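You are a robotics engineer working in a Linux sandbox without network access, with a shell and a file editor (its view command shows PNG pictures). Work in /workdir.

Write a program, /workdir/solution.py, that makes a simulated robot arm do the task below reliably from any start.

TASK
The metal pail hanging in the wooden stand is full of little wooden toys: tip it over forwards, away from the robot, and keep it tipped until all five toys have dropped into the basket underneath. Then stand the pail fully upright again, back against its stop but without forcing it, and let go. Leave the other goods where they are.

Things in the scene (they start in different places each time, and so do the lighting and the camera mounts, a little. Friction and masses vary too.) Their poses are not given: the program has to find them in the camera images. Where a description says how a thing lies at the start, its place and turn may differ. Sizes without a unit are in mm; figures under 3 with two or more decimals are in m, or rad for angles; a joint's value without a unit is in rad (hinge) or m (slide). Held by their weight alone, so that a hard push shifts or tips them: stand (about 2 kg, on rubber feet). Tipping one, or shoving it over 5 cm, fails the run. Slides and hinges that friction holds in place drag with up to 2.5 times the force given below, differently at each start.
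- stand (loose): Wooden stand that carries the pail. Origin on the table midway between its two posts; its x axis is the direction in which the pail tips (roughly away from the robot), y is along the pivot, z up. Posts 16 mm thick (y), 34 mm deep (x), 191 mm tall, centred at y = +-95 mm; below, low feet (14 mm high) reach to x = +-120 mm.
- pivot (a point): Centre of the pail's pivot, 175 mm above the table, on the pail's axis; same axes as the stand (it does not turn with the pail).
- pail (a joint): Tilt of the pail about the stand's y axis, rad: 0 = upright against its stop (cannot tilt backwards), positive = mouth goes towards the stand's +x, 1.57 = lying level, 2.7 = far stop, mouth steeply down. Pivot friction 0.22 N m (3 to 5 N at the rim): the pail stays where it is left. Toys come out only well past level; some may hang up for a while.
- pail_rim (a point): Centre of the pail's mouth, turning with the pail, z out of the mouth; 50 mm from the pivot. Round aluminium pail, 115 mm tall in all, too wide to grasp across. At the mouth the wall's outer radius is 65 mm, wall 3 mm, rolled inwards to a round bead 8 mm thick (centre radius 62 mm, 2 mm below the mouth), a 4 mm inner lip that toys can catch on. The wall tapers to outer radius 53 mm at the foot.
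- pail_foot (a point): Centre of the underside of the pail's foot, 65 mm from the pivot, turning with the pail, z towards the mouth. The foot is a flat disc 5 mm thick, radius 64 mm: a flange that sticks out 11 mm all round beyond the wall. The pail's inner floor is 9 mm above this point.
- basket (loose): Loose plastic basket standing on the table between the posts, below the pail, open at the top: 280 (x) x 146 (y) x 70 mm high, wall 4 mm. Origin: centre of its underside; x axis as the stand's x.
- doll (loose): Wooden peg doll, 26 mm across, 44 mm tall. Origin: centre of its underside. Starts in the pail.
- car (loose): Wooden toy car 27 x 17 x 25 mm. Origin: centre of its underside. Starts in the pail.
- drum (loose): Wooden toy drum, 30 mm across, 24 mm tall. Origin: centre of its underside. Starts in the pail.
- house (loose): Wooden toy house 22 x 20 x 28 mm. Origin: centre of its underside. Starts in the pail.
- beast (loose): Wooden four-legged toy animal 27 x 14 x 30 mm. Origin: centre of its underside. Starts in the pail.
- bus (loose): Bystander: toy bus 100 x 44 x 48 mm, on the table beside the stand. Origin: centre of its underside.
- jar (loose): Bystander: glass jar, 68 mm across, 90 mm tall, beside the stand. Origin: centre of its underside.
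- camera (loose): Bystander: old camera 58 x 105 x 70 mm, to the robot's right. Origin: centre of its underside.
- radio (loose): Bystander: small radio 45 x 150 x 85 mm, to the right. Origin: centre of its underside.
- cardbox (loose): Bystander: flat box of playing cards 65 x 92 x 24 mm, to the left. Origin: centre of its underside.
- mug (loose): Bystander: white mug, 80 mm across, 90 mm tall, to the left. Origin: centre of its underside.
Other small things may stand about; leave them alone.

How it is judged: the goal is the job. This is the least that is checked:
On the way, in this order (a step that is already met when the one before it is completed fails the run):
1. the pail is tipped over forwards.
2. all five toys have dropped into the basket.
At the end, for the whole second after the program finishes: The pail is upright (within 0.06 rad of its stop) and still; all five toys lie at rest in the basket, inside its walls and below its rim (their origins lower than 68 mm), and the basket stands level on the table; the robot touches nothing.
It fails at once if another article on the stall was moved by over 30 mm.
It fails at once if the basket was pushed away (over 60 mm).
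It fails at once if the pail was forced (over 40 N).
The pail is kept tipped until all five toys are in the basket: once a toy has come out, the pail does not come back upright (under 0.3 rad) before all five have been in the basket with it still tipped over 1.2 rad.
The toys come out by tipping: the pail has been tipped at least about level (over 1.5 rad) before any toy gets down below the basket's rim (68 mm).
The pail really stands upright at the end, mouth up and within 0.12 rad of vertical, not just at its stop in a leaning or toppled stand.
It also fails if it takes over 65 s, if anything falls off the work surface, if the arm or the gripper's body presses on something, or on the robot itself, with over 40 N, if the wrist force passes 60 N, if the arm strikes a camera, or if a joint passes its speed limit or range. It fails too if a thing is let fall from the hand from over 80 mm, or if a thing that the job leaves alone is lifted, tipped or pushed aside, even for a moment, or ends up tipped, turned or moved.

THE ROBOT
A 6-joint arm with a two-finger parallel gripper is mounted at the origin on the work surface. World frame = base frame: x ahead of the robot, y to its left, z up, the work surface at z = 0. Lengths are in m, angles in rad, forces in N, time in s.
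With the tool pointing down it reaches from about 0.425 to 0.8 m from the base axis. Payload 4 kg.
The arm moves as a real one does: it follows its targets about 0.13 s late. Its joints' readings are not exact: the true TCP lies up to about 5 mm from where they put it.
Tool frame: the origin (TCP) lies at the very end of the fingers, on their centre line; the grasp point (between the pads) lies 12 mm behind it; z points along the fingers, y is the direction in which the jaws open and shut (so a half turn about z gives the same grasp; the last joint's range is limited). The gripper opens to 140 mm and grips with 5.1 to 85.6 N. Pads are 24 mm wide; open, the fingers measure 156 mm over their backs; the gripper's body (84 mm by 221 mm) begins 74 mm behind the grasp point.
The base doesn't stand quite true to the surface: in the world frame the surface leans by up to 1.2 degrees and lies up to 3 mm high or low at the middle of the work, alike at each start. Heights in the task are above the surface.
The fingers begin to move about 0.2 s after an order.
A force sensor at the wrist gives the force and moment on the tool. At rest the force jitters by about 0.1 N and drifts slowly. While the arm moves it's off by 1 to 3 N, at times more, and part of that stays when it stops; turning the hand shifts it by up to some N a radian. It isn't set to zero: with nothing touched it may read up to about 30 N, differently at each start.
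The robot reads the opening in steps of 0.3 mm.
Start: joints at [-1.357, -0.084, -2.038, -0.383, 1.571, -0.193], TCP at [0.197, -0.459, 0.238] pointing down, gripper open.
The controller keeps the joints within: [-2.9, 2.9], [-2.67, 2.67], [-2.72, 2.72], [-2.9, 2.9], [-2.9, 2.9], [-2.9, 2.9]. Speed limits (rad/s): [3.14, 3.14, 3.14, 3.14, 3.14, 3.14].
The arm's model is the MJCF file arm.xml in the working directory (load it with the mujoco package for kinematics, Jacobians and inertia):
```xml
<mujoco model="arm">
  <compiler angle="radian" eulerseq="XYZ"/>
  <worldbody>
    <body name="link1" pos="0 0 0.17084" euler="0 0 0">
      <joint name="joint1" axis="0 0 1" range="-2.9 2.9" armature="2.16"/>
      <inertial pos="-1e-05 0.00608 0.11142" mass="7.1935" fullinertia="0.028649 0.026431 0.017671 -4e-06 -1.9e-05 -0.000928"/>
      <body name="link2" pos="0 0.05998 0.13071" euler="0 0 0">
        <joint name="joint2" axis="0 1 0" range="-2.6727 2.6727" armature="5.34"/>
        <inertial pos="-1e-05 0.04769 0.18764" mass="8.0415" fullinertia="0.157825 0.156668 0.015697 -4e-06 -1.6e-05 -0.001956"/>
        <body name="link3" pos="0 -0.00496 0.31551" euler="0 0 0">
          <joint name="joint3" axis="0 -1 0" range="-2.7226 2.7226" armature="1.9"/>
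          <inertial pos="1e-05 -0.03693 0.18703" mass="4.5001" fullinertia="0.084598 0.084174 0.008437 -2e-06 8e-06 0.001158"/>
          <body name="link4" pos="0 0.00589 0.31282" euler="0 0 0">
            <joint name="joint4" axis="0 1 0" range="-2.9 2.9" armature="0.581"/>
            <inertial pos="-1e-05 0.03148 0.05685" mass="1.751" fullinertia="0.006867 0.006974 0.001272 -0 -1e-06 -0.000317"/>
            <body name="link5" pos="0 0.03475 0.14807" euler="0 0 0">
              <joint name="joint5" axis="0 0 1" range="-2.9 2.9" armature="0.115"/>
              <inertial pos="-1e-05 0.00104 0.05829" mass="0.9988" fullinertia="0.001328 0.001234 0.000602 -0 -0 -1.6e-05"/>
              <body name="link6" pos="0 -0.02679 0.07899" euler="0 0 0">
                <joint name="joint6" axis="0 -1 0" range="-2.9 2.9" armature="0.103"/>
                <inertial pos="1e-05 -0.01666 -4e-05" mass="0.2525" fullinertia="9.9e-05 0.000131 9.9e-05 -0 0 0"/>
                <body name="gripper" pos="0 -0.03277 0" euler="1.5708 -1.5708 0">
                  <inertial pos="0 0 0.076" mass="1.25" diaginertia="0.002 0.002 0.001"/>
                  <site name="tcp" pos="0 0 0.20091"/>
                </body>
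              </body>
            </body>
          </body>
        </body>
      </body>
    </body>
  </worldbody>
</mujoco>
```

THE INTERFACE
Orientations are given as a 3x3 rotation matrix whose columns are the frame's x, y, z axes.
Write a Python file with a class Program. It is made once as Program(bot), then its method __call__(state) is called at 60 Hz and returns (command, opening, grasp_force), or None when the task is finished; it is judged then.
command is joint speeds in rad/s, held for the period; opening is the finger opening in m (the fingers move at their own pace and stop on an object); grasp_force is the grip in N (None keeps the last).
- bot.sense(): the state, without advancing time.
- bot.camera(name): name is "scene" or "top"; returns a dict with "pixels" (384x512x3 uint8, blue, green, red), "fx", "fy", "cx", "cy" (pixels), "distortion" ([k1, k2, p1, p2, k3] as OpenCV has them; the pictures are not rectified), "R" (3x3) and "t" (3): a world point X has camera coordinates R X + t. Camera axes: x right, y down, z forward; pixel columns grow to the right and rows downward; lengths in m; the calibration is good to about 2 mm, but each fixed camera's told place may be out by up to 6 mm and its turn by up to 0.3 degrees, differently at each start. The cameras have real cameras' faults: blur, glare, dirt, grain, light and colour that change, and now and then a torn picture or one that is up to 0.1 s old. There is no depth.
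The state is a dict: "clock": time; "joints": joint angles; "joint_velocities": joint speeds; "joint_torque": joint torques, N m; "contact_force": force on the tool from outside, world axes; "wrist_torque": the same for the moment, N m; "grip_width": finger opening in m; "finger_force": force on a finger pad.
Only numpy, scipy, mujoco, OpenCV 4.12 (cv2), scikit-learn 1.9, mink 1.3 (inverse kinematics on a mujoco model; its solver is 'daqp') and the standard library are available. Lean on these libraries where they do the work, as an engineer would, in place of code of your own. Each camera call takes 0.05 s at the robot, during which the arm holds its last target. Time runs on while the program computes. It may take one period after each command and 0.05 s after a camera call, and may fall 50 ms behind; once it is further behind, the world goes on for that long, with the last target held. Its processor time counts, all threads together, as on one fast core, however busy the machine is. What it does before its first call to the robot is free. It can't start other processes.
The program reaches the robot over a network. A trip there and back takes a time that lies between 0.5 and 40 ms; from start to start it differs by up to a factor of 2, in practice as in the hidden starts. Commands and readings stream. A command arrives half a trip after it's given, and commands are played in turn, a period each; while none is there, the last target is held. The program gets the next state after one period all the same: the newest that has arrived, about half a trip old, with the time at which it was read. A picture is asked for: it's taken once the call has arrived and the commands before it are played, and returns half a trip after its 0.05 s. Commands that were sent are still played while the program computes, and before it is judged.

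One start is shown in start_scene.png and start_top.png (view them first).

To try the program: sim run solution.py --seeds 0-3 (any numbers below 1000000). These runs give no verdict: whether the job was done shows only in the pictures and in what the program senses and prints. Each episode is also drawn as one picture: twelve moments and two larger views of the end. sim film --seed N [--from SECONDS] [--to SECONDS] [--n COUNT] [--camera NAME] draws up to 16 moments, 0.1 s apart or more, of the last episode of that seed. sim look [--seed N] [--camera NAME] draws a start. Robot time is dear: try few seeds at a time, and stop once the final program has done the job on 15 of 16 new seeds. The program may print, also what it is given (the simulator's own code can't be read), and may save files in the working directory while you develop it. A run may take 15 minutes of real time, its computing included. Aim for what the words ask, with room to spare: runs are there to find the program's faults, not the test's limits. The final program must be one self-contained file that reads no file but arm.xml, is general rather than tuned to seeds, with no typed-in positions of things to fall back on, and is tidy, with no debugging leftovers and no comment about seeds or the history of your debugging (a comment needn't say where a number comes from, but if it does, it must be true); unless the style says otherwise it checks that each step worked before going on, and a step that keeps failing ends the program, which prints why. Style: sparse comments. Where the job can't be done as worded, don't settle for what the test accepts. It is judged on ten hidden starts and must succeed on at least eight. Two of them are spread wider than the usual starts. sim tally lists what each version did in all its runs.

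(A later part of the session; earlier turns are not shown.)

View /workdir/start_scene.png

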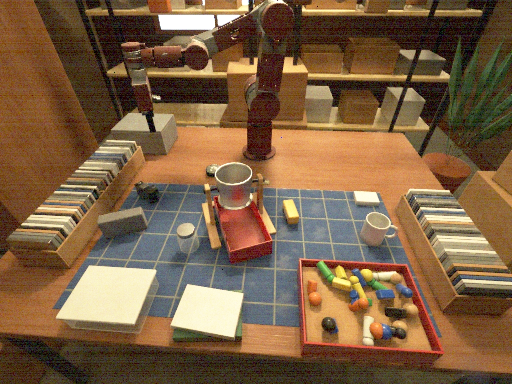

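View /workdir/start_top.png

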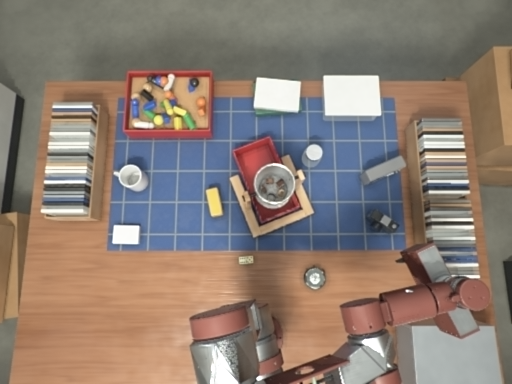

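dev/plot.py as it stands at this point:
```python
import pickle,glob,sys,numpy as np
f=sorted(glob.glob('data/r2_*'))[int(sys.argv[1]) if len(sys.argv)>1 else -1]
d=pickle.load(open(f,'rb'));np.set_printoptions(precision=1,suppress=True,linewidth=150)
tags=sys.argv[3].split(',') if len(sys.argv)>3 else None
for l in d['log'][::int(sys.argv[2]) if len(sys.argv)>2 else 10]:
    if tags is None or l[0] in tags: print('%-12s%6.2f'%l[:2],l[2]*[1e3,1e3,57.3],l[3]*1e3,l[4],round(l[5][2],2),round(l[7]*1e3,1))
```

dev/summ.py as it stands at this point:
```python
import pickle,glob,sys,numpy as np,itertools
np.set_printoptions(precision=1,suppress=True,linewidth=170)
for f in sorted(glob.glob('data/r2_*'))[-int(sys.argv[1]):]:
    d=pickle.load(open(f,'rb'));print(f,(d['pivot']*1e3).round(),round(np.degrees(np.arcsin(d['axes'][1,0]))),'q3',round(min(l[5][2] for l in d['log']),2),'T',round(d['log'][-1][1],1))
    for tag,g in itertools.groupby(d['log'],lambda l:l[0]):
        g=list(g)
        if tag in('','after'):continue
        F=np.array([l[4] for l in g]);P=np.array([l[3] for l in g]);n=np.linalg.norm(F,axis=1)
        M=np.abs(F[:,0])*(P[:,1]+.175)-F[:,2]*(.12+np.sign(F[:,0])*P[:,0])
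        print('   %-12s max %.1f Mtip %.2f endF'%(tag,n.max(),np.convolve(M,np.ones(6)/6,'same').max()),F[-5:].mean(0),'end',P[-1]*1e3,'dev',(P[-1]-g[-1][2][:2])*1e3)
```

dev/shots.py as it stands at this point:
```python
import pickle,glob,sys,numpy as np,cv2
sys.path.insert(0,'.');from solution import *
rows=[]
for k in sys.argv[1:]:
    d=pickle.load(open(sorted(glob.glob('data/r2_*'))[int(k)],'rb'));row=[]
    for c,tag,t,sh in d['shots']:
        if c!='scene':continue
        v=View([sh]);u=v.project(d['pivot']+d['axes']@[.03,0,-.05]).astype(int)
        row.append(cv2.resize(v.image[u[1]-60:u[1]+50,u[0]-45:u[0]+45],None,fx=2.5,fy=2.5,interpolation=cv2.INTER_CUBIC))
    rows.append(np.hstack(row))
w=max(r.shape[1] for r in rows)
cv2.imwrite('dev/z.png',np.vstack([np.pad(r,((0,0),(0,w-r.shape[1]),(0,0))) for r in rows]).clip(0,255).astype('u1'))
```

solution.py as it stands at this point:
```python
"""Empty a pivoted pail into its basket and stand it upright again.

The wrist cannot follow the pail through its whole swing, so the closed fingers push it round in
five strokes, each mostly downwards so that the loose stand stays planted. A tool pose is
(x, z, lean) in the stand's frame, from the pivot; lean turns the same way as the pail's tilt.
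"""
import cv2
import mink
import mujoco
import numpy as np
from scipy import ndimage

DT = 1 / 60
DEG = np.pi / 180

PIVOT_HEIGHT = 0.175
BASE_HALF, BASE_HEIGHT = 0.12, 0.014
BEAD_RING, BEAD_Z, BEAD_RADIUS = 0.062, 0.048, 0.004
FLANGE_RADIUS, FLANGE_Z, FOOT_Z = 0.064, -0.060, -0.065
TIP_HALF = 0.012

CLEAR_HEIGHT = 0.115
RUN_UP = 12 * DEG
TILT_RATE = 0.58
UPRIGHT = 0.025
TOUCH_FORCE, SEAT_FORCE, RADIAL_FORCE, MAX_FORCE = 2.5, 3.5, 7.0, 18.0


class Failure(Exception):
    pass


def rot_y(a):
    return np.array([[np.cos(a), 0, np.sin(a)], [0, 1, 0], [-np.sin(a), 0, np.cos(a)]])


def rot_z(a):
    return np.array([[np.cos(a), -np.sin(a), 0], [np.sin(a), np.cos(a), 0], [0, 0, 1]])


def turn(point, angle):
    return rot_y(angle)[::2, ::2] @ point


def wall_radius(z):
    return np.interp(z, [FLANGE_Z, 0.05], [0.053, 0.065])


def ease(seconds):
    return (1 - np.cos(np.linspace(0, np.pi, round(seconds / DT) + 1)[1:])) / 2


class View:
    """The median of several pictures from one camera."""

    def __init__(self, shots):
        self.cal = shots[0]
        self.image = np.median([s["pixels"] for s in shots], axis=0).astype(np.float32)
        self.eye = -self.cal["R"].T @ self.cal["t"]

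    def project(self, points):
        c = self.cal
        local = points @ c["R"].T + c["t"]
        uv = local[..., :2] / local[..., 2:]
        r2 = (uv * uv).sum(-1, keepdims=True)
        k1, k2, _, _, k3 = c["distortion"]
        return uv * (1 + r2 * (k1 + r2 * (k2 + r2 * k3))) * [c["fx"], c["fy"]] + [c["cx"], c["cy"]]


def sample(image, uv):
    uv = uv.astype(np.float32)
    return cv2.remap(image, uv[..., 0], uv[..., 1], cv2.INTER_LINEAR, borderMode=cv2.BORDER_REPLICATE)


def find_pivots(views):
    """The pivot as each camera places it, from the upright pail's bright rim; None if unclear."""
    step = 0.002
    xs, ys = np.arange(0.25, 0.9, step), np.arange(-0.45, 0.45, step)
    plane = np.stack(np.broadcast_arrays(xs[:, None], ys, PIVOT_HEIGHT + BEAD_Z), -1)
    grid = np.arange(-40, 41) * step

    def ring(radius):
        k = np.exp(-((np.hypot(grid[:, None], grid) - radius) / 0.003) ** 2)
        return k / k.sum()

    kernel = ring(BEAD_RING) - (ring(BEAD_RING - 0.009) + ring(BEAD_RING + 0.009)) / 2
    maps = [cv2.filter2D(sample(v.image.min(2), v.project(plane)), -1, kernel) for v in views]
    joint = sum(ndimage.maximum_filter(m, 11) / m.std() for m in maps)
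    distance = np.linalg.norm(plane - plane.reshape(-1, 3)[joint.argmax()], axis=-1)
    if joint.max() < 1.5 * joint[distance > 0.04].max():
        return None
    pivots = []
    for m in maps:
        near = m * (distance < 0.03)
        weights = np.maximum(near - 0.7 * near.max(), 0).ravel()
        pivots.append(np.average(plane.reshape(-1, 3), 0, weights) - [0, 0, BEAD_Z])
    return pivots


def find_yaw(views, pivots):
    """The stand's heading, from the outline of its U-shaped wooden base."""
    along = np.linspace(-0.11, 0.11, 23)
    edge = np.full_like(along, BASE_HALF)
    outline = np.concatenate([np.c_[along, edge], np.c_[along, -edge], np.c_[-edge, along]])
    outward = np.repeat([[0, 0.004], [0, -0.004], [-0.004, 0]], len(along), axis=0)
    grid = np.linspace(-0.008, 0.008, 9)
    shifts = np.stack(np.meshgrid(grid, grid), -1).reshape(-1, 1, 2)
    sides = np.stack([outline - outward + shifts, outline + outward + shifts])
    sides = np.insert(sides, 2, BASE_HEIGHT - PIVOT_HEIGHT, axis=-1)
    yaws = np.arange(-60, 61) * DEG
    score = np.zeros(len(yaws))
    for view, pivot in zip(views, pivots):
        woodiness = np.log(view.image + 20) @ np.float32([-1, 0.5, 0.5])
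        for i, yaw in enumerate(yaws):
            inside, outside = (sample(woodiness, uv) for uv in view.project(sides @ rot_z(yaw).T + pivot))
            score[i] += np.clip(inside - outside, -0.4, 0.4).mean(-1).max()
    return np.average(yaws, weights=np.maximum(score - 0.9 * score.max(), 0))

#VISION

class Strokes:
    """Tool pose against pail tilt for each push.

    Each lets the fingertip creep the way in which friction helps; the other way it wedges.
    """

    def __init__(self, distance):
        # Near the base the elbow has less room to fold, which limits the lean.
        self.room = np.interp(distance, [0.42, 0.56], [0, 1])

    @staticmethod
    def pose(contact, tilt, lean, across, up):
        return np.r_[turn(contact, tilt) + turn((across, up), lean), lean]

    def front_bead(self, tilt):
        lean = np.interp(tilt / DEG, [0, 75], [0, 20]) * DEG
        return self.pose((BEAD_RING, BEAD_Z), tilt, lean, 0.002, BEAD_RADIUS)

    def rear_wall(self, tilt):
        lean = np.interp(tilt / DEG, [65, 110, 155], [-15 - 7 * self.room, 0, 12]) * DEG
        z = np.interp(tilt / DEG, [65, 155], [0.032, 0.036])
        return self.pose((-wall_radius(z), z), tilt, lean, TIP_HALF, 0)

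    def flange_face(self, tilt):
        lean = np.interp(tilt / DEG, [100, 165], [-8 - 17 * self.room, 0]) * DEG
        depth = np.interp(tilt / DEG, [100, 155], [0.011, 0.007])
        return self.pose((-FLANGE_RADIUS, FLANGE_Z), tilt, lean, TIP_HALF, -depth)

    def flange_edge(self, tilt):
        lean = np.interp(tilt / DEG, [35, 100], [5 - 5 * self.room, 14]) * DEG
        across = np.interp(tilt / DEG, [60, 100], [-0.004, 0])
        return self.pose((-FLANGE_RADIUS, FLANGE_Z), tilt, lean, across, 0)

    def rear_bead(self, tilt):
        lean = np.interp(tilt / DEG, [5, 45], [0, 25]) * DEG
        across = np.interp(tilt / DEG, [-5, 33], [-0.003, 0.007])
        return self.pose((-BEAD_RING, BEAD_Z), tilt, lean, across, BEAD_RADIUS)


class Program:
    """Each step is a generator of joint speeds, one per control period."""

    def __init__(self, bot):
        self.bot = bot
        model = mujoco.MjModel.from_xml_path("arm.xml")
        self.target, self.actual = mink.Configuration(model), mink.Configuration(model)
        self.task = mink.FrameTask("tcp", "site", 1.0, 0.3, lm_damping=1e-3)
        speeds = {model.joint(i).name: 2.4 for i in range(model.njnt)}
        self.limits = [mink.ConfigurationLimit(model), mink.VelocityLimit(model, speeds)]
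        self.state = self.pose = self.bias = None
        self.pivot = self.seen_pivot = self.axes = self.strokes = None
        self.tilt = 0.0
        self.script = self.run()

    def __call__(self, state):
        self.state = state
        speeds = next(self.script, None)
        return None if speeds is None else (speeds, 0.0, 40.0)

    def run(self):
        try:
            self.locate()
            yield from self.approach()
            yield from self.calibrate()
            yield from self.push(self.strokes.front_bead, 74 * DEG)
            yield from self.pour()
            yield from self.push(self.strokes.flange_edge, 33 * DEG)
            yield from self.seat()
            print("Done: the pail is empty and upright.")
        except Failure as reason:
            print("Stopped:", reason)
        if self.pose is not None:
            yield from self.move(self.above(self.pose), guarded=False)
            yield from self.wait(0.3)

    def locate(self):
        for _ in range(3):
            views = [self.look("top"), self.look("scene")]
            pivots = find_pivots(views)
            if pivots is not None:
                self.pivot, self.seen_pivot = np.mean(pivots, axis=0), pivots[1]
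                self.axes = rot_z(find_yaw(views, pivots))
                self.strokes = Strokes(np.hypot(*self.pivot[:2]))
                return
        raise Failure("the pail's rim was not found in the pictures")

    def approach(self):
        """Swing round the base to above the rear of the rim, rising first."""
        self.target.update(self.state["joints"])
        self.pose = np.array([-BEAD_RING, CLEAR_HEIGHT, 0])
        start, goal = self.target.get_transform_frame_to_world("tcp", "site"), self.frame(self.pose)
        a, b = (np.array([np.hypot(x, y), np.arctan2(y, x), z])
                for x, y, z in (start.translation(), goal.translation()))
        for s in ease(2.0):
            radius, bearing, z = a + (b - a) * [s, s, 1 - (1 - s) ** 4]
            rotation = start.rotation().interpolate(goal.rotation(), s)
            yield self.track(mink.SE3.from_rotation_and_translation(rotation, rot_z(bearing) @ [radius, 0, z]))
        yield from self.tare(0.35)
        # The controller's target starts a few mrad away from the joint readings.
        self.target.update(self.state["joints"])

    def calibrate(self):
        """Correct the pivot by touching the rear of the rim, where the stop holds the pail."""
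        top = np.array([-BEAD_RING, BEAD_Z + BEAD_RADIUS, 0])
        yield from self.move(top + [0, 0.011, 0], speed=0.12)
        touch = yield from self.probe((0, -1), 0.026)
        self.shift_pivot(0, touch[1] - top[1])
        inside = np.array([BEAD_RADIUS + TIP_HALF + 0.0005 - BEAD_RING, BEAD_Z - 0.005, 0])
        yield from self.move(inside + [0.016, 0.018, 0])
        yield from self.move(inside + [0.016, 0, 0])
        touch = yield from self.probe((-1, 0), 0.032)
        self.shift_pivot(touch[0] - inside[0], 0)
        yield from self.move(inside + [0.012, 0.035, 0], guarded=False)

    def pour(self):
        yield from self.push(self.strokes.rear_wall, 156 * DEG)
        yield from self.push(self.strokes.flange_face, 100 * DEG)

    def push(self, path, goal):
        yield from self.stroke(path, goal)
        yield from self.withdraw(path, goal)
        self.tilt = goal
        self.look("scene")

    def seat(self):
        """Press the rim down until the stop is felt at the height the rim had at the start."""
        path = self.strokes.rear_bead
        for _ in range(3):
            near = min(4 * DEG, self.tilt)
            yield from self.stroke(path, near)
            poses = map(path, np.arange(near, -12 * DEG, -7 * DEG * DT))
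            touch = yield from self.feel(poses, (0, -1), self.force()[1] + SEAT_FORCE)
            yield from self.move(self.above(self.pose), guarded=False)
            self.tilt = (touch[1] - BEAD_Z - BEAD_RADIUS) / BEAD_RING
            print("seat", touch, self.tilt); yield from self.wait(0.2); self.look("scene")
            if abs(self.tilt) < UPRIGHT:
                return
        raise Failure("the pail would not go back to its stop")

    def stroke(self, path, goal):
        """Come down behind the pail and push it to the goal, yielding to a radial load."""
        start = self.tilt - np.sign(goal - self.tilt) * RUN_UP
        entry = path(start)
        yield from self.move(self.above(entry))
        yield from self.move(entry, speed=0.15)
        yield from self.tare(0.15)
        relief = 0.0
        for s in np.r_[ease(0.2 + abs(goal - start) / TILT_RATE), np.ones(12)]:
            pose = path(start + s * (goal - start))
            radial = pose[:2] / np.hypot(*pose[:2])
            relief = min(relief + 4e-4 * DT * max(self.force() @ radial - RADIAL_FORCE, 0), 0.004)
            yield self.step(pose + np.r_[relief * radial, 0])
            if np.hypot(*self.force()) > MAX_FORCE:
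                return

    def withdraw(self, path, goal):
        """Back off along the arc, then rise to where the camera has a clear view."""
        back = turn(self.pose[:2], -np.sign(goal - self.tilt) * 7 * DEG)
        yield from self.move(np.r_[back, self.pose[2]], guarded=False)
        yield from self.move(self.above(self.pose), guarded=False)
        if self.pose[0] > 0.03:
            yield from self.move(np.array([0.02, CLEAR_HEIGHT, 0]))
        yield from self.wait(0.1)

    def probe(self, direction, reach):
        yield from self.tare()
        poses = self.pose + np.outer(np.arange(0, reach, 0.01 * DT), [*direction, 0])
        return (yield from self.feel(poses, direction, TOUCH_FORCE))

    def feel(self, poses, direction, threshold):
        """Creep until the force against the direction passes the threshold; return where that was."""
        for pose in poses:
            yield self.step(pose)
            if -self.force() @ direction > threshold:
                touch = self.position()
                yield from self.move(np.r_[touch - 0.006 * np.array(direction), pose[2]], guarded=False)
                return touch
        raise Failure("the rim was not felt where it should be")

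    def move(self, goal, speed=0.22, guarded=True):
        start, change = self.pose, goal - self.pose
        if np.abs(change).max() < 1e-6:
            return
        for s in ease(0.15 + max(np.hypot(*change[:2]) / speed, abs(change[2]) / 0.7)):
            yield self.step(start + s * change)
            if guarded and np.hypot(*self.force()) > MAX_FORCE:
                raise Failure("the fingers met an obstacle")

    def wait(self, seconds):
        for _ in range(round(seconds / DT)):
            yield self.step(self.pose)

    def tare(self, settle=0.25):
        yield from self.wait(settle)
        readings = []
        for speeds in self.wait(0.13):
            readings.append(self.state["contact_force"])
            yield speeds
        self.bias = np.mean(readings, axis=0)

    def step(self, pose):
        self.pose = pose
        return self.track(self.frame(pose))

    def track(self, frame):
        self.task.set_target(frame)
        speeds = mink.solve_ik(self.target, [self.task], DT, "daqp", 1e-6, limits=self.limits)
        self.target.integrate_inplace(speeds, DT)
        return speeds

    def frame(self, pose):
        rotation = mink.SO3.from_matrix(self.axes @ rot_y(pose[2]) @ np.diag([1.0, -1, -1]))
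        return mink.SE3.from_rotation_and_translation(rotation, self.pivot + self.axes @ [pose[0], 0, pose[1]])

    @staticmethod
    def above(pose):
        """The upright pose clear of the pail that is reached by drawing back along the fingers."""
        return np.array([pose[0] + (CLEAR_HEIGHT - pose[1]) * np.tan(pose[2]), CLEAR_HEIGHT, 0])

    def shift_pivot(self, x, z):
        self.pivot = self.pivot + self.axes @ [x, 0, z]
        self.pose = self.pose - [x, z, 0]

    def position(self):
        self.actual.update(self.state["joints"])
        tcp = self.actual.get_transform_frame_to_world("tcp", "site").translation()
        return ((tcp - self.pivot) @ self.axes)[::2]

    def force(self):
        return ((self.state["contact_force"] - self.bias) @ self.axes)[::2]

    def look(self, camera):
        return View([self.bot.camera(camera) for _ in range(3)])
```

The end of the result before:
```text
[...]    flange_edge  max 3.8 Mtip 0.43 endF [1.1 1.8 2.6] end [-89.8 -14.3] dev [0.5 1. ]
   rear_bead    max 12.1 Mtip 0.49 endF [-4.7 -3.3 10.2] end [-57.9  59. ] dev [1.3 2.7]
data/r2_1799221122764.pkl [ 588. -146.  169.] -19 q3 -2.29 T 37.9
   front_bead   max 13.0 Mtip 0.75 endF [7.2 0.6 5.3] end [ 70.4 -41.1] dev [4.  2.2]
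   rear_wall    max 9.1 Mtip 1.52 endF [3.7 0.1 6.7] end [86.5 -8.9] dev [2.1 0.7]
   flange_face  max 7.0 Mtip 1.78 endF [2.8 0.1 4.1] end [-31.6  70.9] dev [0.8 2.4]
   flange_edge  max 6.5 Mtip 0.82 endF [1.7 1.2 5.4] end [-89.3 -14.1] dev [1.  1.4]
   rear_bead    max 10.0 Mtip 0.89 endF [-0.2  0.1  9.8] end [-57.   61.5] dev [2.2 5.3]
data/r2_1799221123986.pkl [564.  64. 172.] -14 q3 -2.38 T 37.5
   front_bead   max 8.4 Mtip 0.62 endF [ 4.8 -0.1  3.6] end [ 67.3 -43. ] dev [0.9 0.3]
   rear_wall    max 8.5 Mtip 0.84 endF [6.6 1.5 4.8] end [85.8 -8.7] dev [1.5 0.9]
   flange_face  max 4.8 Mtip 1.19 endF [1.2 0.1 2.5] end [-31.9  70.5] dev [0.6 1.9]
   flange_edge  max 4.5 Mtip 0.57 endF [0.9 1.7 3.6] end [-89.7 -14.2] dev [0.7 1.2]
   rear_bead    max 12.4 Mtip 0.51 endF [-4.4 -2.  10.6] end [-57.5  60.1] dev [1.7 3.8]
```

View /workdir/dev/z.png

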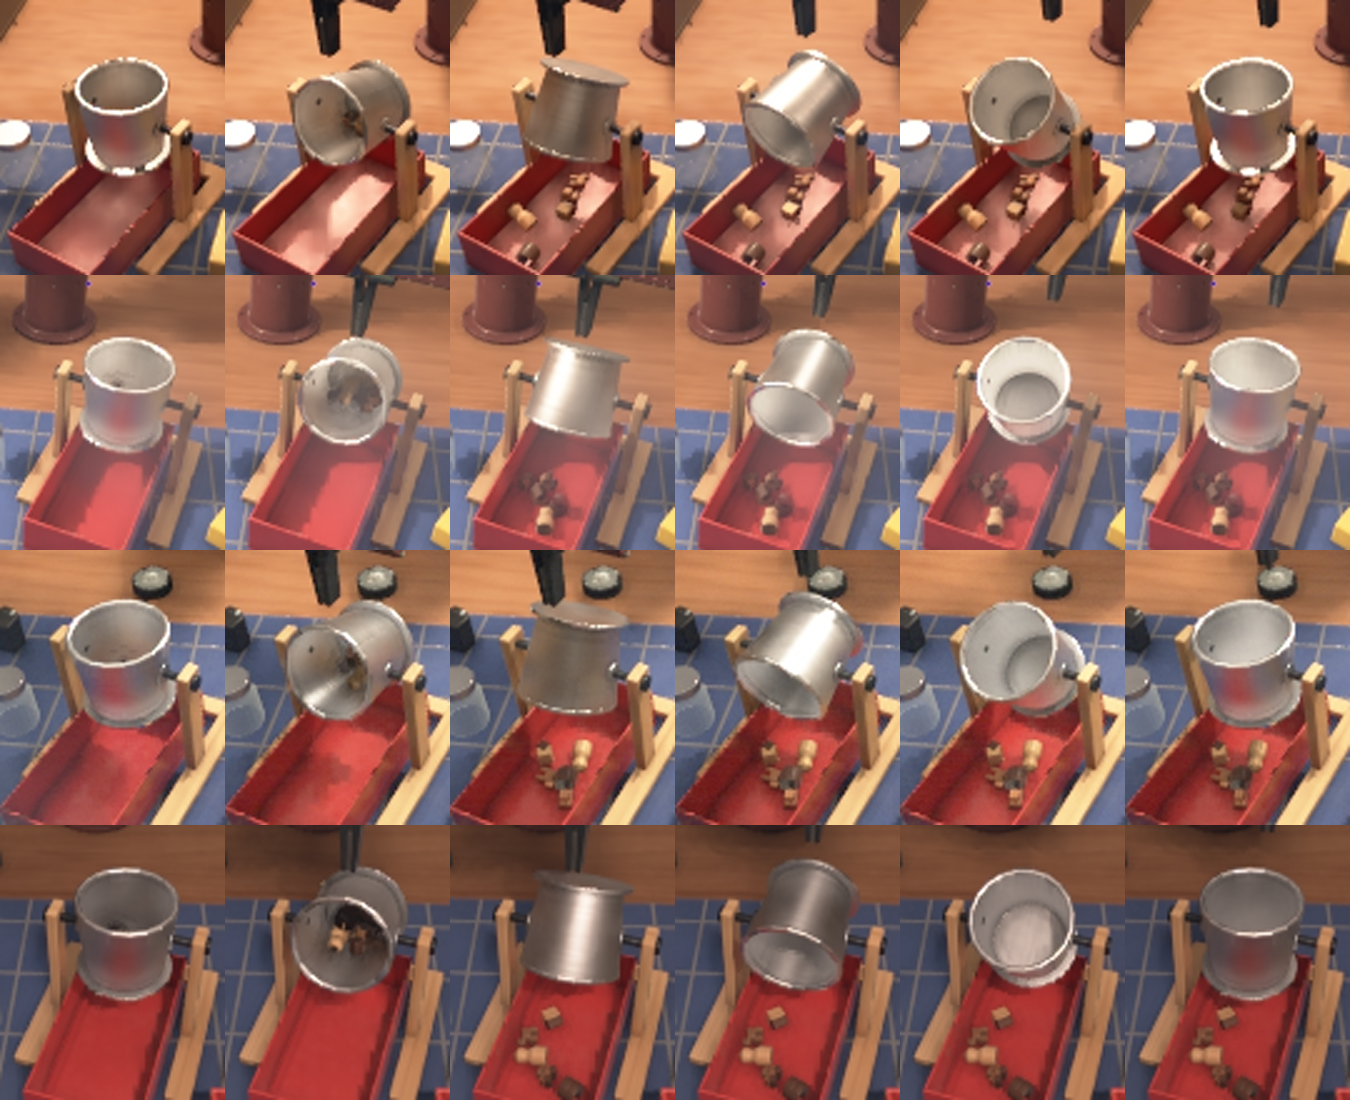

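```bash
cd /workdir; python dev/plot.py -4 4 | tail -75 | head -62;  python dev/plot.py -2 5 flange_face | tail -26
```

```text
rear_bead    32.03 [ 3.8 90.6 16.7] [  9.6 102.8] [-0.8  0.5 -0. ] -1.77 0.3
rear_bead    32.10 [ 1.7 86.2 19.7] [ 7.6 98. ] [-0.4  0.3  1. ] -1.71 0.3
rear_bead    32.17 [ 0.  82.5 22.2] [ 5.6 92.8] [0.1 0.1 1.2] -1.65 0.3
rear_bead    32.23 [-1.2 80.  24. ] [ 3.5 87.8] [-0.4 -1.3  0.9] -1.59 0.3
rear_bead    32.30 [-1.8 78.6 24.9] [ 1.7 83.3] [-0.3 -0.3 -0.7] -1.54 0.3
rear_bead    32.37 [-1.9 78.4 25. ] [ 0.2 79.7] [ 0.8 -0.3 -0.2] -1.5 0.3
rear_bead    32.43 [-1.9 78.4 25. ] [-0.8 77.3] [ 0.6 -0.3 -0.8] -1.47 0.3
rear_bead    32.50 [-1.9 78.4 25. ] [-1.4 76.4] [ 0.1 -0.2 -0.9] -1.46 0.3
rear_bead    32.57 [-1.9 78.4 25. ] [-1.6 77.1] [-0.5 -0.  -0.1] -1.46 0.3
rear_bead    32.63 [-1.9 78.4 25. ] [-1.4 77.9] [0.6 0.1 1.2] -1.45 0.3
rear_bead    32.70 [-2.3 78.4 24.8] [-1.9 77.7] [0.1 0.1 0.1] -1.45 0.3
rear_bead    32.77 [-3.4 78.3 24.3] [-2.  77.8] [0.3 0.2 0.2] -1.45 0.3
rear_bead    32.83 [-5.  78.2 23.6] [-2.1 78.3] [ 0.6 -0.1  0.5] -1.46 0.3
rear_bead    32.90 [-7.1 77.9 22.6] [-2.7 78.2] [0.7 0.3 0.2] -1.47 0.3
rear_bead    32.97 [-9.7 77.6 21.4] [-4.2 78. ] [ 0.6  0.  -0.1] -1.49 0.3
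rear_bead    33.03 [-12.6  77.   20. ] [-6.1 77.9] [ 0.2 -0.5  0. ] -1.52 0.3
rear_bead    33.10 [-16.   76.3  18.5] [-8.4 77.8] [-0.1 -0.5  0.7] -1.56 0.3
rear_bead    33.17 [-19.8  75.4  16.8] [-11.1  77.5] [0.7 0.2 0.6] -1.6 0.3
rear_bead    33.23 [-24.2  74.3  15. ] [-14.3  77.1] [ 0.5 -0.5  0.9] -1.65 0.3
rear_bead    33.30 [-28.8  73.   13.1] [-17.9  76.4] [ 0.7 -0.1  0.2] -1.71 0.3
rear_bead    33.37 [-33.2  71.5  11.3] [-21.6  76. ] [2.4 1.  2.1] -1.76 0.3
rear_bead    33.43 [-37.6  69.7   9.4] [-25.1  76.1] [2.9 0.3 3.3] -1.82 0.3
rear_bead    33.50 [-41.7  67.8   7.6] [-29.5  75. ] [2.7 0.7 3. ] -1.88 0.3
rear_bead    33.57 [-45.5  65.7   5.9] [-34.1  73.3] [ 2.5 -1.   3.4] -1.94 0.3
rear_bead    33.63 [-48.9  63.7   4.4] [-38.4  71.6] [ 2.5 -0.3  2.9] -2.0 0.3
rear_bead    33.70 [-51.9  61.7   3. ] [-42.3  69.8] [1.7 0.  2. ] -2.05 0.3
rear_bead    33.77 [-54.4  60.    1.8] [-46.   67.9] [1.6 0.3 2.9] -2.11 0.3
rear_bead    33.83 [-56.4  58.5   0.8] [-49.2  66. ] [ 1.9 -0.1  3.4] -2.15 0.3
rear_bead    33.90 [-57.8  57.3   0.1] [-52.   64.2] [2.3 0.2 3. ] -2.19 0.3
rear_bead    33.97 [-58.7  56.6   0. ] [-54.4  62.5] [1.9 0.4 3.2] -2.22 0.3
rear_bead    34.03 [-59.1  56.2   0. ] [-56.2  61.2] [ 1.4 -0.6  3.4] -2.25 0.3
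rear_bead    34.10 [-59.1  56.2   0. ] [-57.6  60. ] [ 0.7 -0.6  4.5] -2.26 0.3
rear_bead    34.17 [-59.1  56.2   0. ] [-58.1  59.2] [-3.6 -0.2  8.9] -2.27 0.3
rear_bead    34.23 [-59.2  56.3   0. ] [-58.   59.1] [-5.5 -0.  11.4] -2.27 0.3
after        34.30 [-59.4  56.    0. ] [-58.   59.1] [-6.   0.2 11.7] -2.27 0.3
after        34.37 [-59.9  55.5   0. ] [-58.   59.1] [-5.6  0.1 11.3] -2.27 0.3
after        34.43 [-60.5  55.    0. ] [-58.   59.1] [-5.6  0.3 12. ] -2.27 0.3
after        34.50 [-61.   54.5   0. ] [-58.3  58.9] [-5.5  0.5 12.1] -2.27 0.3
after        34.57 [-61.6  54.    0. ] [-58.9  58.4] [-5.8  0.5 11.8] -2.27 0.3
after        34.63 [-62.1  53.5   0. ] [-59.5  57.8] [-5.9  0.2 11.5] -2.28 0.3
after        34.70 [-62.6  53.    0. ] [-60.   57.3] [-6.1  0.4 11.2] -2.28 0.3
after        34.77 [-63.1  52.5   0. ] [-60.6  56.7] [-5.6  0.6 11.2] -2.28 0.3
after        34.83 [-63.6  52.    0. ] [-61.1  56.2] [-5.5  0.5 11.3] -2.28 0.3
after        34.90 [-64.2  51.5   0. ] [-61.7  55.6] [-5.4  0.5 11. ] -2.29 0.3
after        34.97 [-64.7  51.    0. ] [-62.3  55.1] [-5.3  0.6 10.6] -2.29 0.3
after        35.03 [-65.2  50.5   0. ] [-62.8  54.5] [-5.2  0.6 10.5] -2.29 0.3
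after        35.10 [-65.7  50.    0. ] [-63.3  53.9] [-4.9  0.8 10.5] -2.3 0.3
after        35.17 [-66.2  49.5   0. ] [-63.9  53.4] [-5.   0.8  9.8] -2.3 0.3
after        35.23 [-66.7  49.    0. ] [-64.4  52.8] [-4.8  0.9  9.4] -2.3 0.3
after        35.30 [-67.1  48.4   0. ] [-64.9  52.2] [-4.1  0.6  9.3] -2.3 0.3
after        35.37 [-67.6  47.9   0. ] [-65.3  51.8] [-3.1  0.6  9.5] -2.31 0.3
after        35.43 [-68.1  47.4   0. ] [-65.4  51.8] [-1.9  0.7  9.5] -2.31 0.3
after        35.50 [-68.6  46.8   0. ] [-65.4  51.8] [-0.4  0.8  9.6] -2.31 0.3
after        35.57 [-69.   46.3   0. ] [-65.5  51.8] [ 1.1  0.9 10. ] -2.31 0.3
after        35.63 [-69.4  45.8   0. ] [-65.5  51.8] [ 2.1  1.  10.6] -2.31 0.3
after        35.70 [-69.7  45.2   0. ] [-65.6  51.7] [ 3.3  1.2 11.1] -2.31 0.3
after        35.77 [-70.   44.7   0. ] [-65.6  51.7] [ 3.3  1.  12.3] -2.32 0.3
after        35.83 [-70.4  44.1   0. ] [-65.6  51.7] [ 3.1  1.1 13.9] -2.32 0.3
after        35.90 [-70.5  43.9   0. ] [-65.5  51.6] [ 2.6  1.2 15.5] -2.32 0.3
after        35.97 [-69.   48.2   0. ] [-65.5  51.6] [ 2.  1. 17.] -2.32 0.3
after        36.03 [-66.6  54.6   0. ] [-65.6  51.6] [ 3.6  0.8 15.8] -2.32 0.3
after        36.10 [-65.5  57.6   0. ] [-66.2  51.8] [ 5.5 -0.   7.2] -2.32 0.3
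flange_face  23.21 [58.4 67.5  0. ] [61.3 65.1] [ 0.3  0.  -0.6] -1.43 0.3
flange_face  23.29 [56.1 69.  -0.7] [60.2 66.3] [ 0.6 -0.1 -0.1] -1.44 0.3
flange_face  23.38 [53.2 70.9 -1.5] [58.2 67.8] [ 0.2 -0.2 -0.2] -1.45 0.3
flange_face  23.46 [49.8 72.8 -2.5] [55.7 69.3] [ 0.4  0.  -0.4] -1.47 0.3
flange_face  23.54 [45.8 74.9 -3.6] [52.8 71.3] [ 0.7 -0.   0.2] -1.5 0.3
flange_face  23.62 [41.4 76.7 -4.9] [49.4 73.4] [ 0.3 -0.1  0.1] -1.54 0.3
flange_face  23.71 [36.5 78.3 -6.2] [45.4 75.6] [0.2 1.  0. ] -1.58 0.3
flange_face  23.79 [31.3 79.7 -7.6] [41.  77.7] [0.3 0.6 0. ] -1.63 0.3
flange_face  23.88 [25.8 80.8 -9.1] [36.2 79.4] [ 2.8 -0.1 -2.4] -1.68 0.3
flange_face  23.96 [ 20.   81.5 -10.6] [31.3 81.2] [ 4.7  0.9 -2.5] -1.73 0.3
flange_face  24.04 [ 14.2  81.9 -12.1] [25.9 82.6] [ 5.9 -0.7 -2.3] -1.78 0.3
flange_face  24.12 [  8.4  81.8 -13.6] [20.3 83.6] [ 5.3  0.1 -1.5] -1.83 0.3
flange_face  24.21 [  2.7  81.3 -15.1] [14.6 84.3] [ 4.9 -0.1 -0.9] -1.88 0.3
flange_face  24.29 [ -2.8  80.5 -16.5] [ 9.  84.6] [ 7.  -0.7 -0.8] -1.94 0.3
flange_face  24.38 [ -8.   79.3 -17.9] [ 3.4 84.5] [ 5.7 -0.6  0.1] -1.99 0.3
flange_face  24.46 [-12.8  78.  -19.2] [-1.8 84.1] [ 5.3 -0.4  0.8] -2.03 0.3
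flange_face  24.54 [-17.1  76.4 -20.4] [-6.8 83.4] [ 5.1 -0.6  1. ] -2.08 0.3
flange_face  24.62 [-20.9  74.8 -21.5] [-11.4  82.4] [5.1 0.3 2.4] -2.12 0.3
flange_face  24.71 [-24.2  73.3 -22.5] [-15.5  81.3] [ 4.8 -0.5  2.8] -2.16 0.3
flange_face  24.79 [-27.   71.8 -23.3] [-19.2  80.1] [ 4.4 -0.3  3.5] -2.19 0.3
flange_face  24.88 [-29.2  70.6 -24. ] [-22.5  78.8] [ 4.7 -0.3  2.4] -2.22 0.3
flange_face  24.96 [-30.8  69.6 -24.5] [-25.2  77.8] [ 4.3 -0.5  2.6] -2.24 0.3
flange_face  25.04 [-31.9  68.9 -24.8] [-27.3  76.8] [ 3.7 -0.6  3.2] -2.26 0.3
flange_face  25.12 [-32.4  68.6 -25. ] [-28.8  76. ] [3.3 0.1 3.3] -2.27 0.3
flange_face  25.21 [-32.5  68.5 -25. ] [-30.   74.6] [ 1.8 -0.3  5. ] -2.28 0.3
flange_face  25.29 [-32.5  68.5 -25. ] [-31.2  72.1] [2.7 0.3 4.2] -2.29 0.3
```

```bash
cd /workdir; python - <<'E'
s=open('solution.py').read()
s=s.replace("across = np.interp(tilt / DEG, [-5, 33], [-0.003, 0.007])","across = np.interp(tilt / DEG, [-6, 4, 14, 33], [-0.005, -0.001, 0.0045, 0.007])")
s=s.replace("[100, 155], [0.011, 0.007]","[100, 155], [0.012, 0.009]").replace("np.ones(12)","np.ones(4)")
open('solution.py','w').write(s)
E
cat > dev/steps.py <<'E'
_Q=Program
class Program(_Q):
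    def pour(self):
        yield from self.push(self.strokes.rear_wall, 102 * DEG)
        yield from self.push(self.strokes.rear_wall, 131 * DEG)
        yield from self.push(self.strokes.flange_face, 100 * DEG)
E
cat solution.py dev/wrap.py dev/steps.py > dev/t2.py; sim run dev/t2.py --seeds 0,6,13,14 | grep -v picture; python dev/summ.py 4; python dev/shots.py -4 -3 -2 -1
```

View /workdir/dev/z.png

```text
seed 0: ran (38.18 s, 0.23 s of it while the program computed)
  peaks (forces smoothed over 0.04 s; joint_speed as a share of its limit): {'wrist_N': 13.69, 'joint_speed': 0.58}
  printed:
    shift 0.0 -3.7
    shift 3.8 0.0
    seat [-0.0665913  0.0516905] -0.004991878787305974
    Done: the pail is empty and upright.
    data/r2_1799221238473.pkl [ 0.471 -0.1    0.171] -26
seed 6: ran (43.43 s, 0.22 s of it while the program computed)
  peaks (forces smoothed over 0.04 s; joint_speed as a share of its limit): {'wrist_N': 10.28, 'joint_speed': 0.65}
  printed:
    shift 0.0 -4.1
    shift 1.5 0.0
    seat [-0.05770646  0.06041203] 0.135677982701975
    seat [-0.05781381  0.05928609] 0.11751761735581662
    seat [-0.05795419  0.0587841 ] 0.10942094503670405
    Stopped: the pail would not go back to its stop
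    data/r2_1799221247841.pkl [ 0.553 -0.042  0.171] -7
seed 13: ran (38.99 s, 0.23 s of it while the program computed)
  peaks (forces smoothed over 0.04 s; joint_speed as a share of its limit): {'wrist_N': 14.45, 'joint_speed': 0.44}
  printed:
    shift 0.0 -3.2
    shift -4.7 0.0
    seat [-0.06565856  0.05169315] -0.004949153926632869
    Done: the pail is empty and upright.
    data/r2_1799221239103.pkl [ 0.462 -0.018  0.172] 24
seed 14: ran (39.64 s, 0.21 s of it while the program computed)
  peaks (forces smoothed over 0.04 s; joint_speed as a share of its limit): {'wrist_N': 15.36, 'joint_speed': 0.51}
  printed:
    shift 0.0 -4.4
    shift -1.1 0.0
    seat [-0.06628391  0.05165434] -0.005575233126469061
    Done: the pail is empty and upright.
    data/r2_1799221237813.pkl [ 0.547 -0.052  0.171] 19
4 run
data/r2_1799221237813.pkl [547. -52. 171.] 19 q3 -2.4 T 38.3
   front_bead   max 11.5 Mtip 0.62 endF [ 6.9 -0.4  4.6] end [ 70.9 -41.4] dev [4.5 1.9]
   rear_wall    max 8.1 Mtip 1.27 endF [-4.6 -1.1  4.5] end [57.4 56.4] dev [-0.6  0.7]
   rear_wall    max 8.7 Mtip 0.82 endF [-0.5 -0.4  7.9] end [81.5 26.3] dev [1.6 2.6]
   flange_face  max 7.5 Mtip 1.80 endF [2.9 1.3 4.8] end [-30.1  70.5] dev [2.1 3.2]
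   flange_edge  max 7.2 Mtip 0.75 endF [2.2 3.  5.9] end [-89.  -13.5] dev [1.3 2. ]
   rear_bead    max 7.7 Mtip 0.88 endF [3.3 1.  5.3] end [-56.6  61.1] dev [2.9 4.9]
data/r2_1799221238473.pkl [ 471. -100.  171.] -26 q3 -2.5 T 36.8
   front_bead   max 10.6 Mtip 0.58 endF [6.2 1.2 3.9] end [ 69.4 -42.5] dev [2.9 0.8]
   rear_wall    max 7.4 Mtip 0.98 endF [-3.5  1.4  4.5] end [57.5 55.6] dev [-0.6  0.1]
   rear_wall    max 6.8 Mtip 0.57 endF [0.2 0.6 6.4] end [81.1 25.1] dev [1.2 1.4]
   flange_face  max 4.7 Mtip 1.18 endF [ 2.6 -0.6  2.6] end [-32.4  66. ] dev [0.9 1.1]
   flange_edge  max 4.8 Mtip 0.65 endF [1.6 0.9 3.5] end [-89.6 -13.8] dev [0.7 1.4]
   rear_bead    max 6.0 Mtip 0.67 endF [ 2.  -0.4  4.6] end [-57.5  60. ] dev [2.  3.8]
data/r2_1799221239103.pkl [462. -18. 172.] 24 q3 -2.49 T 37.6
   front_bead   max 11.0 Mtip 0.64 endF [ 7.6 -0.   5.3] end [ 71.3 -41.4] dev [4.8 1.8]
   rear_wall    max 9.9 Mtip 1.31 endF [-4.7 -0.8  6. ] end [57.9 56.2] dev [-0.1  0.8]
   rear_wall    max 10.0 Mtip 0.78 endF [ 0.5 -0.4  8.6] end [81.9 26.2] dev [2.  2.5]
   flange_face  max 6.3 Mtip 1.49 endF [2.6 0.4 3.6] end [-32.5  65.5] dev [1.  0.9]
   flange_edge  max 7.1 Mtip 0.71 endF [3.4 2.5 5.4] end [-89.4 -14. ] dev [0.9 1.2]
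   rear_bead    max 7.3 Mtip 0.70 endF [2.7 0.9 6. ] end [-57.1  60.1] dev [2.4 3.9]
data/r2_1799221247841.pkl [553. -42. 171.] -7 q3 -2.44 T 42.1
   front_bead   max 10.9 Mtip 0.56 endF [6.7 0.9 3.8] end [ 70.  -41.8] dev [3.5 1.5]
   rear_wall    max 7.9 Mtip 1.27 endF [-4.5  0.2  4.7] end [57.7 55.8] dev [-0.4  0.1]
   rear_wall    max 8.2 Mtip 0.83 endF [-0.6  0.4  6.6] end [81.2 25.6] dev [1.4 1.9]
   flange_face  max 5.7 Mtip 1.40 endF [ 3.2 -0.1  2.2] end [-30.   71.9] dev [2.2 4.5]
   flange_edge  max 5.6 Mtip 0.74 endF [0.4 1.8 4.5] end [-89.3 -13.3] dev [1.  2.1]
   rear_bead    max 6.1 Mtip 0.87 endF [2.2 0.6 4.2] end [-57.2  61.1] dev [2.3 4.9]
   rear_bead    max 4.7 Mtip 0.49 endF [ 2.2 -0.2  3.2] end [-56.7  60.2] dev [2.8 4. ]
   rear_bead    max 2.9 Mtip 0.60 endF [0.8 0.1 1.7] end [-57.7  59. ] dev [1.8 2.8]
```

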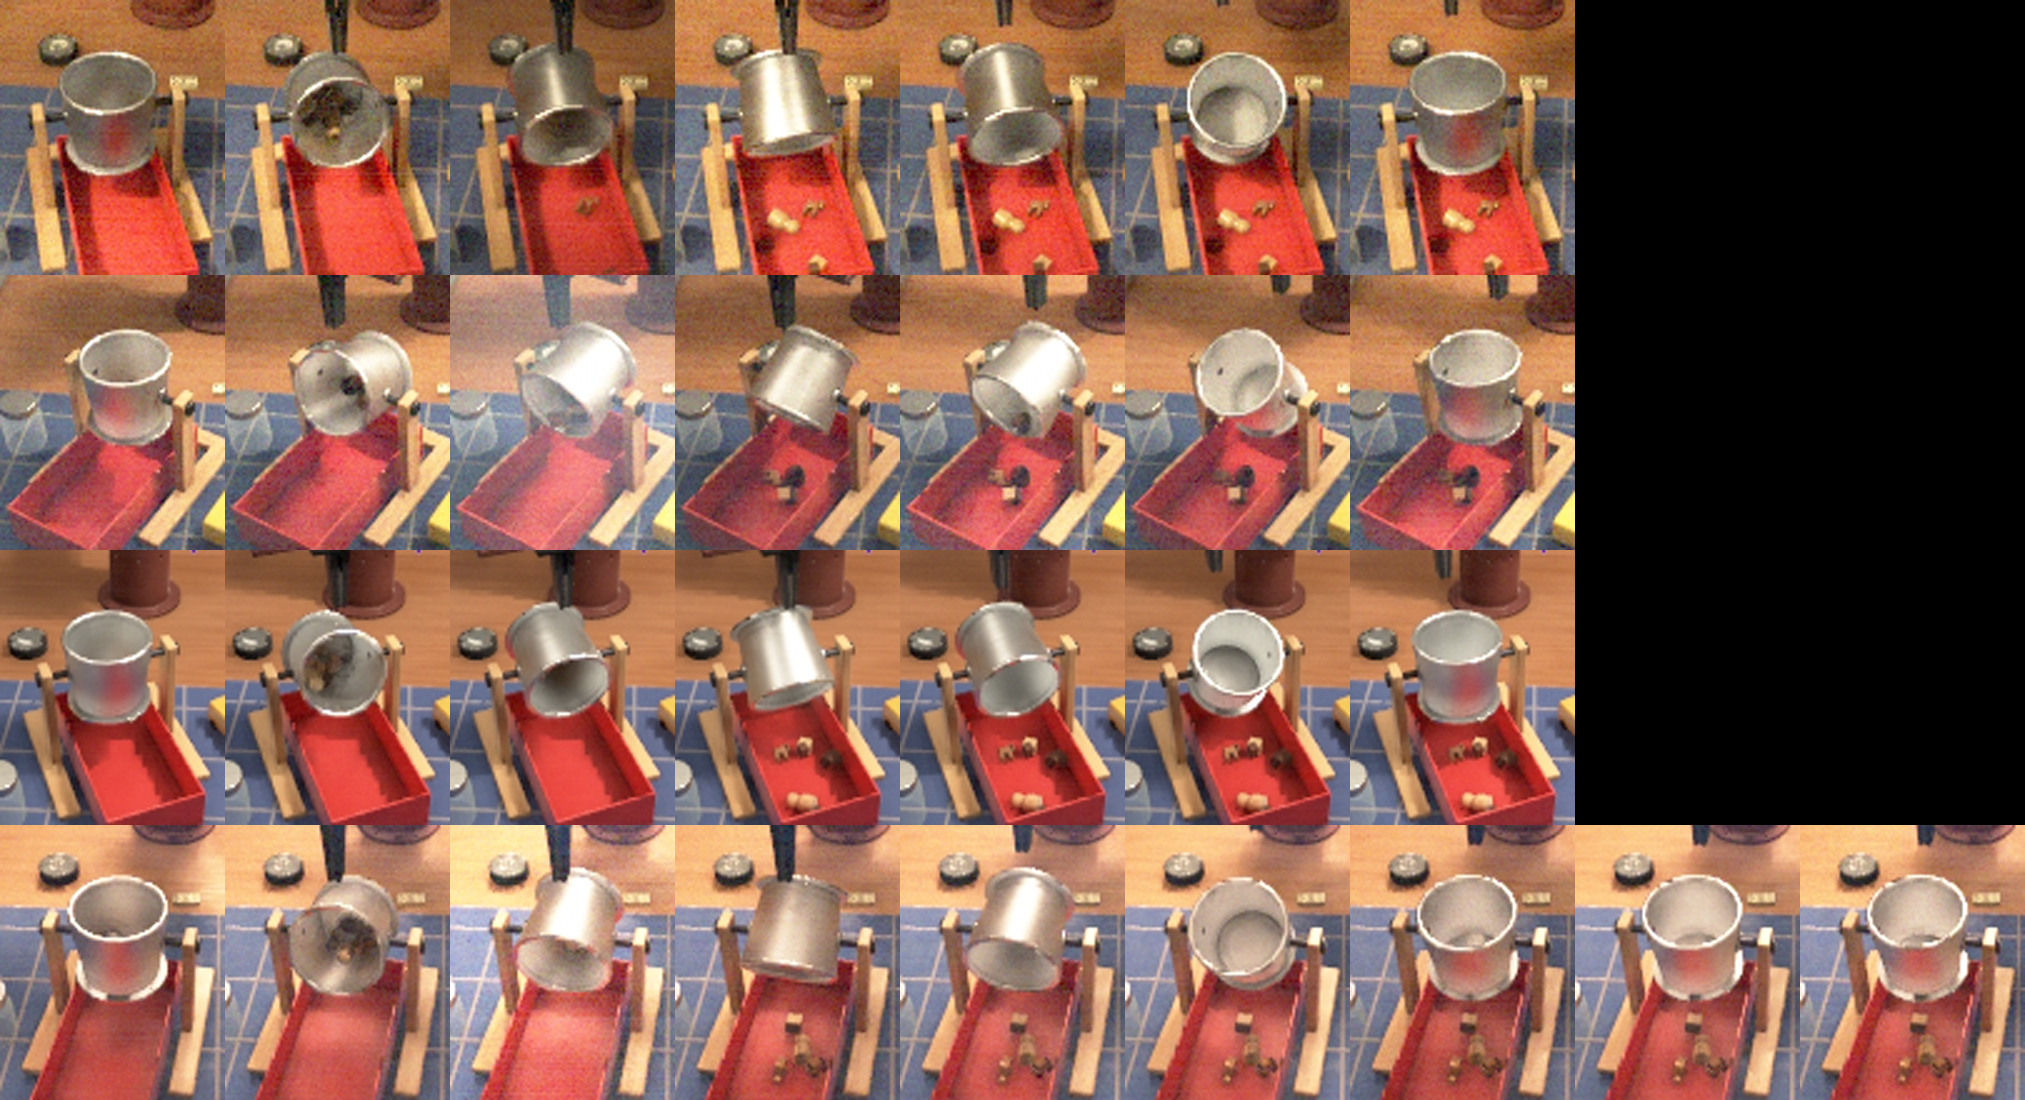

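```bash
cd /workdir; python dev/plot.py -1 3 | awk '$2>32.5 && $2<36' | grep -B14 -A14 -m1 '^after' ; echo; python dev/plot.py -4 4 | tail -56 | head -44
```

```text
rear_bead    34.29 [-37.8  68.5   8.5] [-25.8  76.8] [4.5 0.2 2.8] -1.62 0.3
rear_bead    34.34 [-40.5  67.    7.2] [-28.9  75.7] [ 4.  -0.   4.1] -1.67 0.3
rear_bead    34.39 [-43.1  65.5   5.9] [-32.   74.5] [4.1 0.8 4.3] -1.72 0.3
rear_bead    34.44 [-46.   64.    4.7] [-34.9  73.2] [4.  0.4 3.8] -1.76 0.3
rear_bead    34.49 [-48.9  62.6   3.6] [-37.7  71.9] [2.9 0.6 3.6] -1.81 0.3
rear_bead    34.54 [-51.4  61.2   2.6] [-40.5  70.4] [4.1 1.2 3.6] -1.85 0.3
rear_bead    34.59 [-53.7  60.    1.8] [-43.4  68.9] [3.9 0.1 3.4] -1.89 0.3
rear_bead    34.64 [-55.5  58.8   1. ] [-46.3  67.5] [3.4 0.6 3.9] -1.93 0.3
rear_bead    34.69 [-57.1  57.9   0.4] [-48.9  66.2] [3.5 1.6 4. ] -1.97 0.3
rear_bead    34.74 [-58.2  57.1   0. ] [-51.2  65. ] [ 3.2 -0.   4. ] -2.0 0.3
rear_bead    34.79 [-59.   56.6   0. ] [-53.1  63.9] [ 3.  -0.5  3.3] -2.02 0.3
rear_bead    34.84 [-59.4  56.3   0. ] [-54.9  62.9] [2.9 0.5 3.4] -2.05 0.3
rear_bead    34.89 [-59.5  56.2   0. ] [-56.3  61.9] [2.7 0.5 3.5] -2.06 0.3
rear_bead    34.94 [-59.5  56.2   0. ] [-57.2  61.1] [1.3 0.9 5.3] -2.07 0.3
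after        34.99 [-59.8  56.    0. ] [-57.6  60.5] [-1.8  1.1  8.9] -2.07 0.3
after        35.04 [-59.8  56.6   0. ] [-57.7  60.4] [-2.7  0.9 10.1] -2.07 0.3
after        35.09 [-59.1  59.8   0. ] [-57.7  60.4] [-2.6  1.2 10.3] -2.07 0.3
after        35.14 [-58.3  63.8   0. ] [-57.8  60.4] [-1.3  1.1  8.5] -2.07 0.3
after        35.19 [-57.7  66.2   0. ] [-58.2  60.4] [3.2 0.7 3.5] -2.07 0.3
after        35.24 [-57.7  67.4   0. ] [-59.3  60.7] [ 0.1  0.2 -0.5] -2.07 0.3
after        35.29 [-57.7  72.3   0. ] [-59.6  62.2] [-0.5  0.7 -1.3] -2.06 0.3
after        35.34 [-57.7  80.6   0. ] [-58.4  65.3] [0.5 0.2 0.3] -2.05 0.3
after        35.39 [-57.7  90.7   0. ] [-58.2  68. ] [ 1.   0.3 -0.6] -2.05 0.3
after        35.44 [-57.7 100.8   0. ] [-59.   71.4] [ 0.7  0.5 -2. ] -2.04 0.3
after        35.49 [-57.7 109.1   0. ] [-59.4  78. ] [-0.  -0.  -2.2] -2.02 0.3
after        35.54 [-57.7 114.    0. ] [-58.8  87.7] [ 0.5  0.  -1.5] -2.0 0.3
after        35.59 [-57.7 115.    0. ] [-57.8  98.5] [ 0.7  0.4 -0.1] -1.97 0.3
after        35.64 [-57.7 115.    0. ] [-56.8 107.8] [-0.   0.   1.7] -1.95 0.3
after        35.69 [-57.7 115.    0. ] [-56.3 114. ] [0.2 0.1 1.6] -1.94 0.3

rear_bead    34.37 [-15.1  76.5  18.9] [-7.2 78. ] [0.8 0.3 0.5] -1.35 0.3
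rear_bead    34.43 [-18.7  75.6  17.2] [-9.9 77.9] [ 1.2 -0.3  0.7] -1.4 0.3
rear_bead    34.50 [-22.7  74.5  15.4] [-12.9  77.5] [ 0.5 -0.2  1.1] -1.45 0.3
rear_bead    34.57 [-26.8  73.2  13.6] [-16.3  76.9] [ 0.8 -0.6  0.1] -1.5 0.3
rear_bead    34.63 [-30.9  71.6  11.7] [-18.9  76.9] [5.  0.  3.2] -1.56 0.3
rear_bead    34.70 [-34.9  69.9   9.9] [-21.7  77.4] [5.6 0.4 5. ] -1.62 0.3
rear_bead    34.77 [-38.7  68.    8.1] [-25.7  76.5] [5.  0.3 5. ] -1.68 0.3
rear_bead    34.83 [-42.3  66.    6.3] [-29.9  74.9] [4.6 1.4 4. ] -1.74 0.3
rear_bead    34.90 [-46.   64.    4.7] [-33.9  73.3] [4.9 1.6 5.3] -1.79 0.3
rear_bead    34.97 [-49.8  62.1   3.3] [-37.6  71.4] [4.1 0.8 4.6] -1.85 0.3
rear_bead    35.03 [-53.   60.4   2. ] [-41.4  69.5] [4.3 2.3 4.6] -1.9 0.3
rear_bead    35.10 [-55.5  58.8   1. ] [-45.2  67.7] [3.8 1.4 4.8] -1.94 0.3
rear_bead    35.17 [-57.5  57.6   0.2] [-48.6  66. ] [3.3 0.6 4.9] -1.99 0.3
rear_bead    35.23 [-58.8  56.7   0. ] [-51.6  64.4] [4.5 0.9 4.6] -2.02 0.3
rear_bead    35.30 [-59.4  56.3   0. ] [-54.  63.] [3.9 1.  4.3] -2.05 0.3
rear_bead    35.37 [-59.5  56.2   0. ] [-55.9  61.8] [3.4 0.6 4.9] -2.06 0.3
after        35.43 [-59.7  56.1   0. ] [-57.2  60.5] [0.3 2.2 8.8] -2.07 0.3
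after        35.50 [-60.3  55.6   0. ] [-57.6  60. ] [-1.1  3.7 10.2] -2.07 0.3
after        35.57 [-60.9  55.1   0. ] [-57.6  60. ] [-1.   3.9 10.6] -2.07 0.3
after        35.63 [-61.5  54.6   0. ] [-57.9  59.8] [-0.4  3.7 10.3] -2.08 0.3
after        35.70 [-62.1  54.2   0. ] [-58.5  59.3] [ 0.1  3.4 10.5] -2.08 0.3
after        35.77 [-62.7  53.7   0. ] [-59.1  58.7] [-0.1  3.4  9.9] -2.08 0.3
after        35.83 [-63.2  53.2   0. ] [-59.7  58.1] [0.  3.3 9.2] -2.08 0.3
after        35.90 [-63.8  52.7   0. ] [-60.3  57.6] [0.2 3.  8.3] -2.09 0.3
after        35.97 [-64.4  52.2   0. ] [-60.9  57. ] [0.8 2.6 8.2] -2.09 0.3
after        36.03 [-65.   51.7   0. ] [-61.5  56.4] [1.8 2.7 7.6] -2.09 0.3
after        36.10 [-65.6  51.1   0. ] [-62.1  55.9] [1.8 2.3 7.1] -2.09 0.3
after        36.17 [-66.1  50.6   0. ] [-62.7  55.3] [2.5 2.1 6.7] -2.1 0.3
after        36.23 [-66.7  50.1   0. ] [-63.2  54.8] [2.9 1.6 6.1] -2.1 0.3
after        36.30 [-67.3  49.6   0. ] [-63.8  54.2] [3.9 1.9 5.8] -2.1 0.3
after        36.37 [-67.8  49.1   0. ] [-64.3  53.7] [3.8 1.5 5.2] -2.11 0.3
after        36.43 [-68.4  48.6   0. ] [-65.1  52.8] [3.3 1.6 6.3] -2.11 0.3
after        36.50 [-68.9  48.    0. ] [-65.8  51.8] [3.1 1.9 8.5] -2.11 0.3
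after        36.57 [-69.5  47.5   0. ] [-65.9  51.8] [4.5 2.1 7.7] -2.11 0.3
after        36.63 [-70.  47.   0.] [-65.9  51.8] [5.8 1.7 7.9] -2.12 0.3
after        36.70 [-70.5  46.4   0. ] [-66.   51.8] [7.  1.7 8.5] -2.12 0.3
after        36.77 [-71.1  45.9   0. ] [-66.1  51.7] [7.4 1.9 9.2] -2.12 0.3
after        36.83 [-71.6  45.4   0. ] [-66.2  51.7] [ 8.4  1.9 10.3] -2.12 0.3
after        36.90 [-72.   44.8   0. ] [-66.2  51.7] [ 8.9  2.1 11.3] -2.12 0.3
after        36.97 [-70.7  47.6   0. ] [-66.3  51.6] [ 9.4  2.4 12.4] -2.13 0.3
after        37.03 [-68.1  53.5   0. ] [-66.4  51.6] [10.3  2.5 12.6] -2.13 0.3
after        37.10 [-66.4  57.5   0. ] [-67.   51.7] [7.9 0.9 8.7] -2.12 0.3
after        37.17 [-66.3  59.7   0. ] [-68.9  52. ] [ 1.  -0.6  1.3] -2.11 0.3
after        37.23 [-66.3  68.1   0. ] [-68.9  53.8] [ 0.2 -0.  -0.5] -2.1 0.3
```

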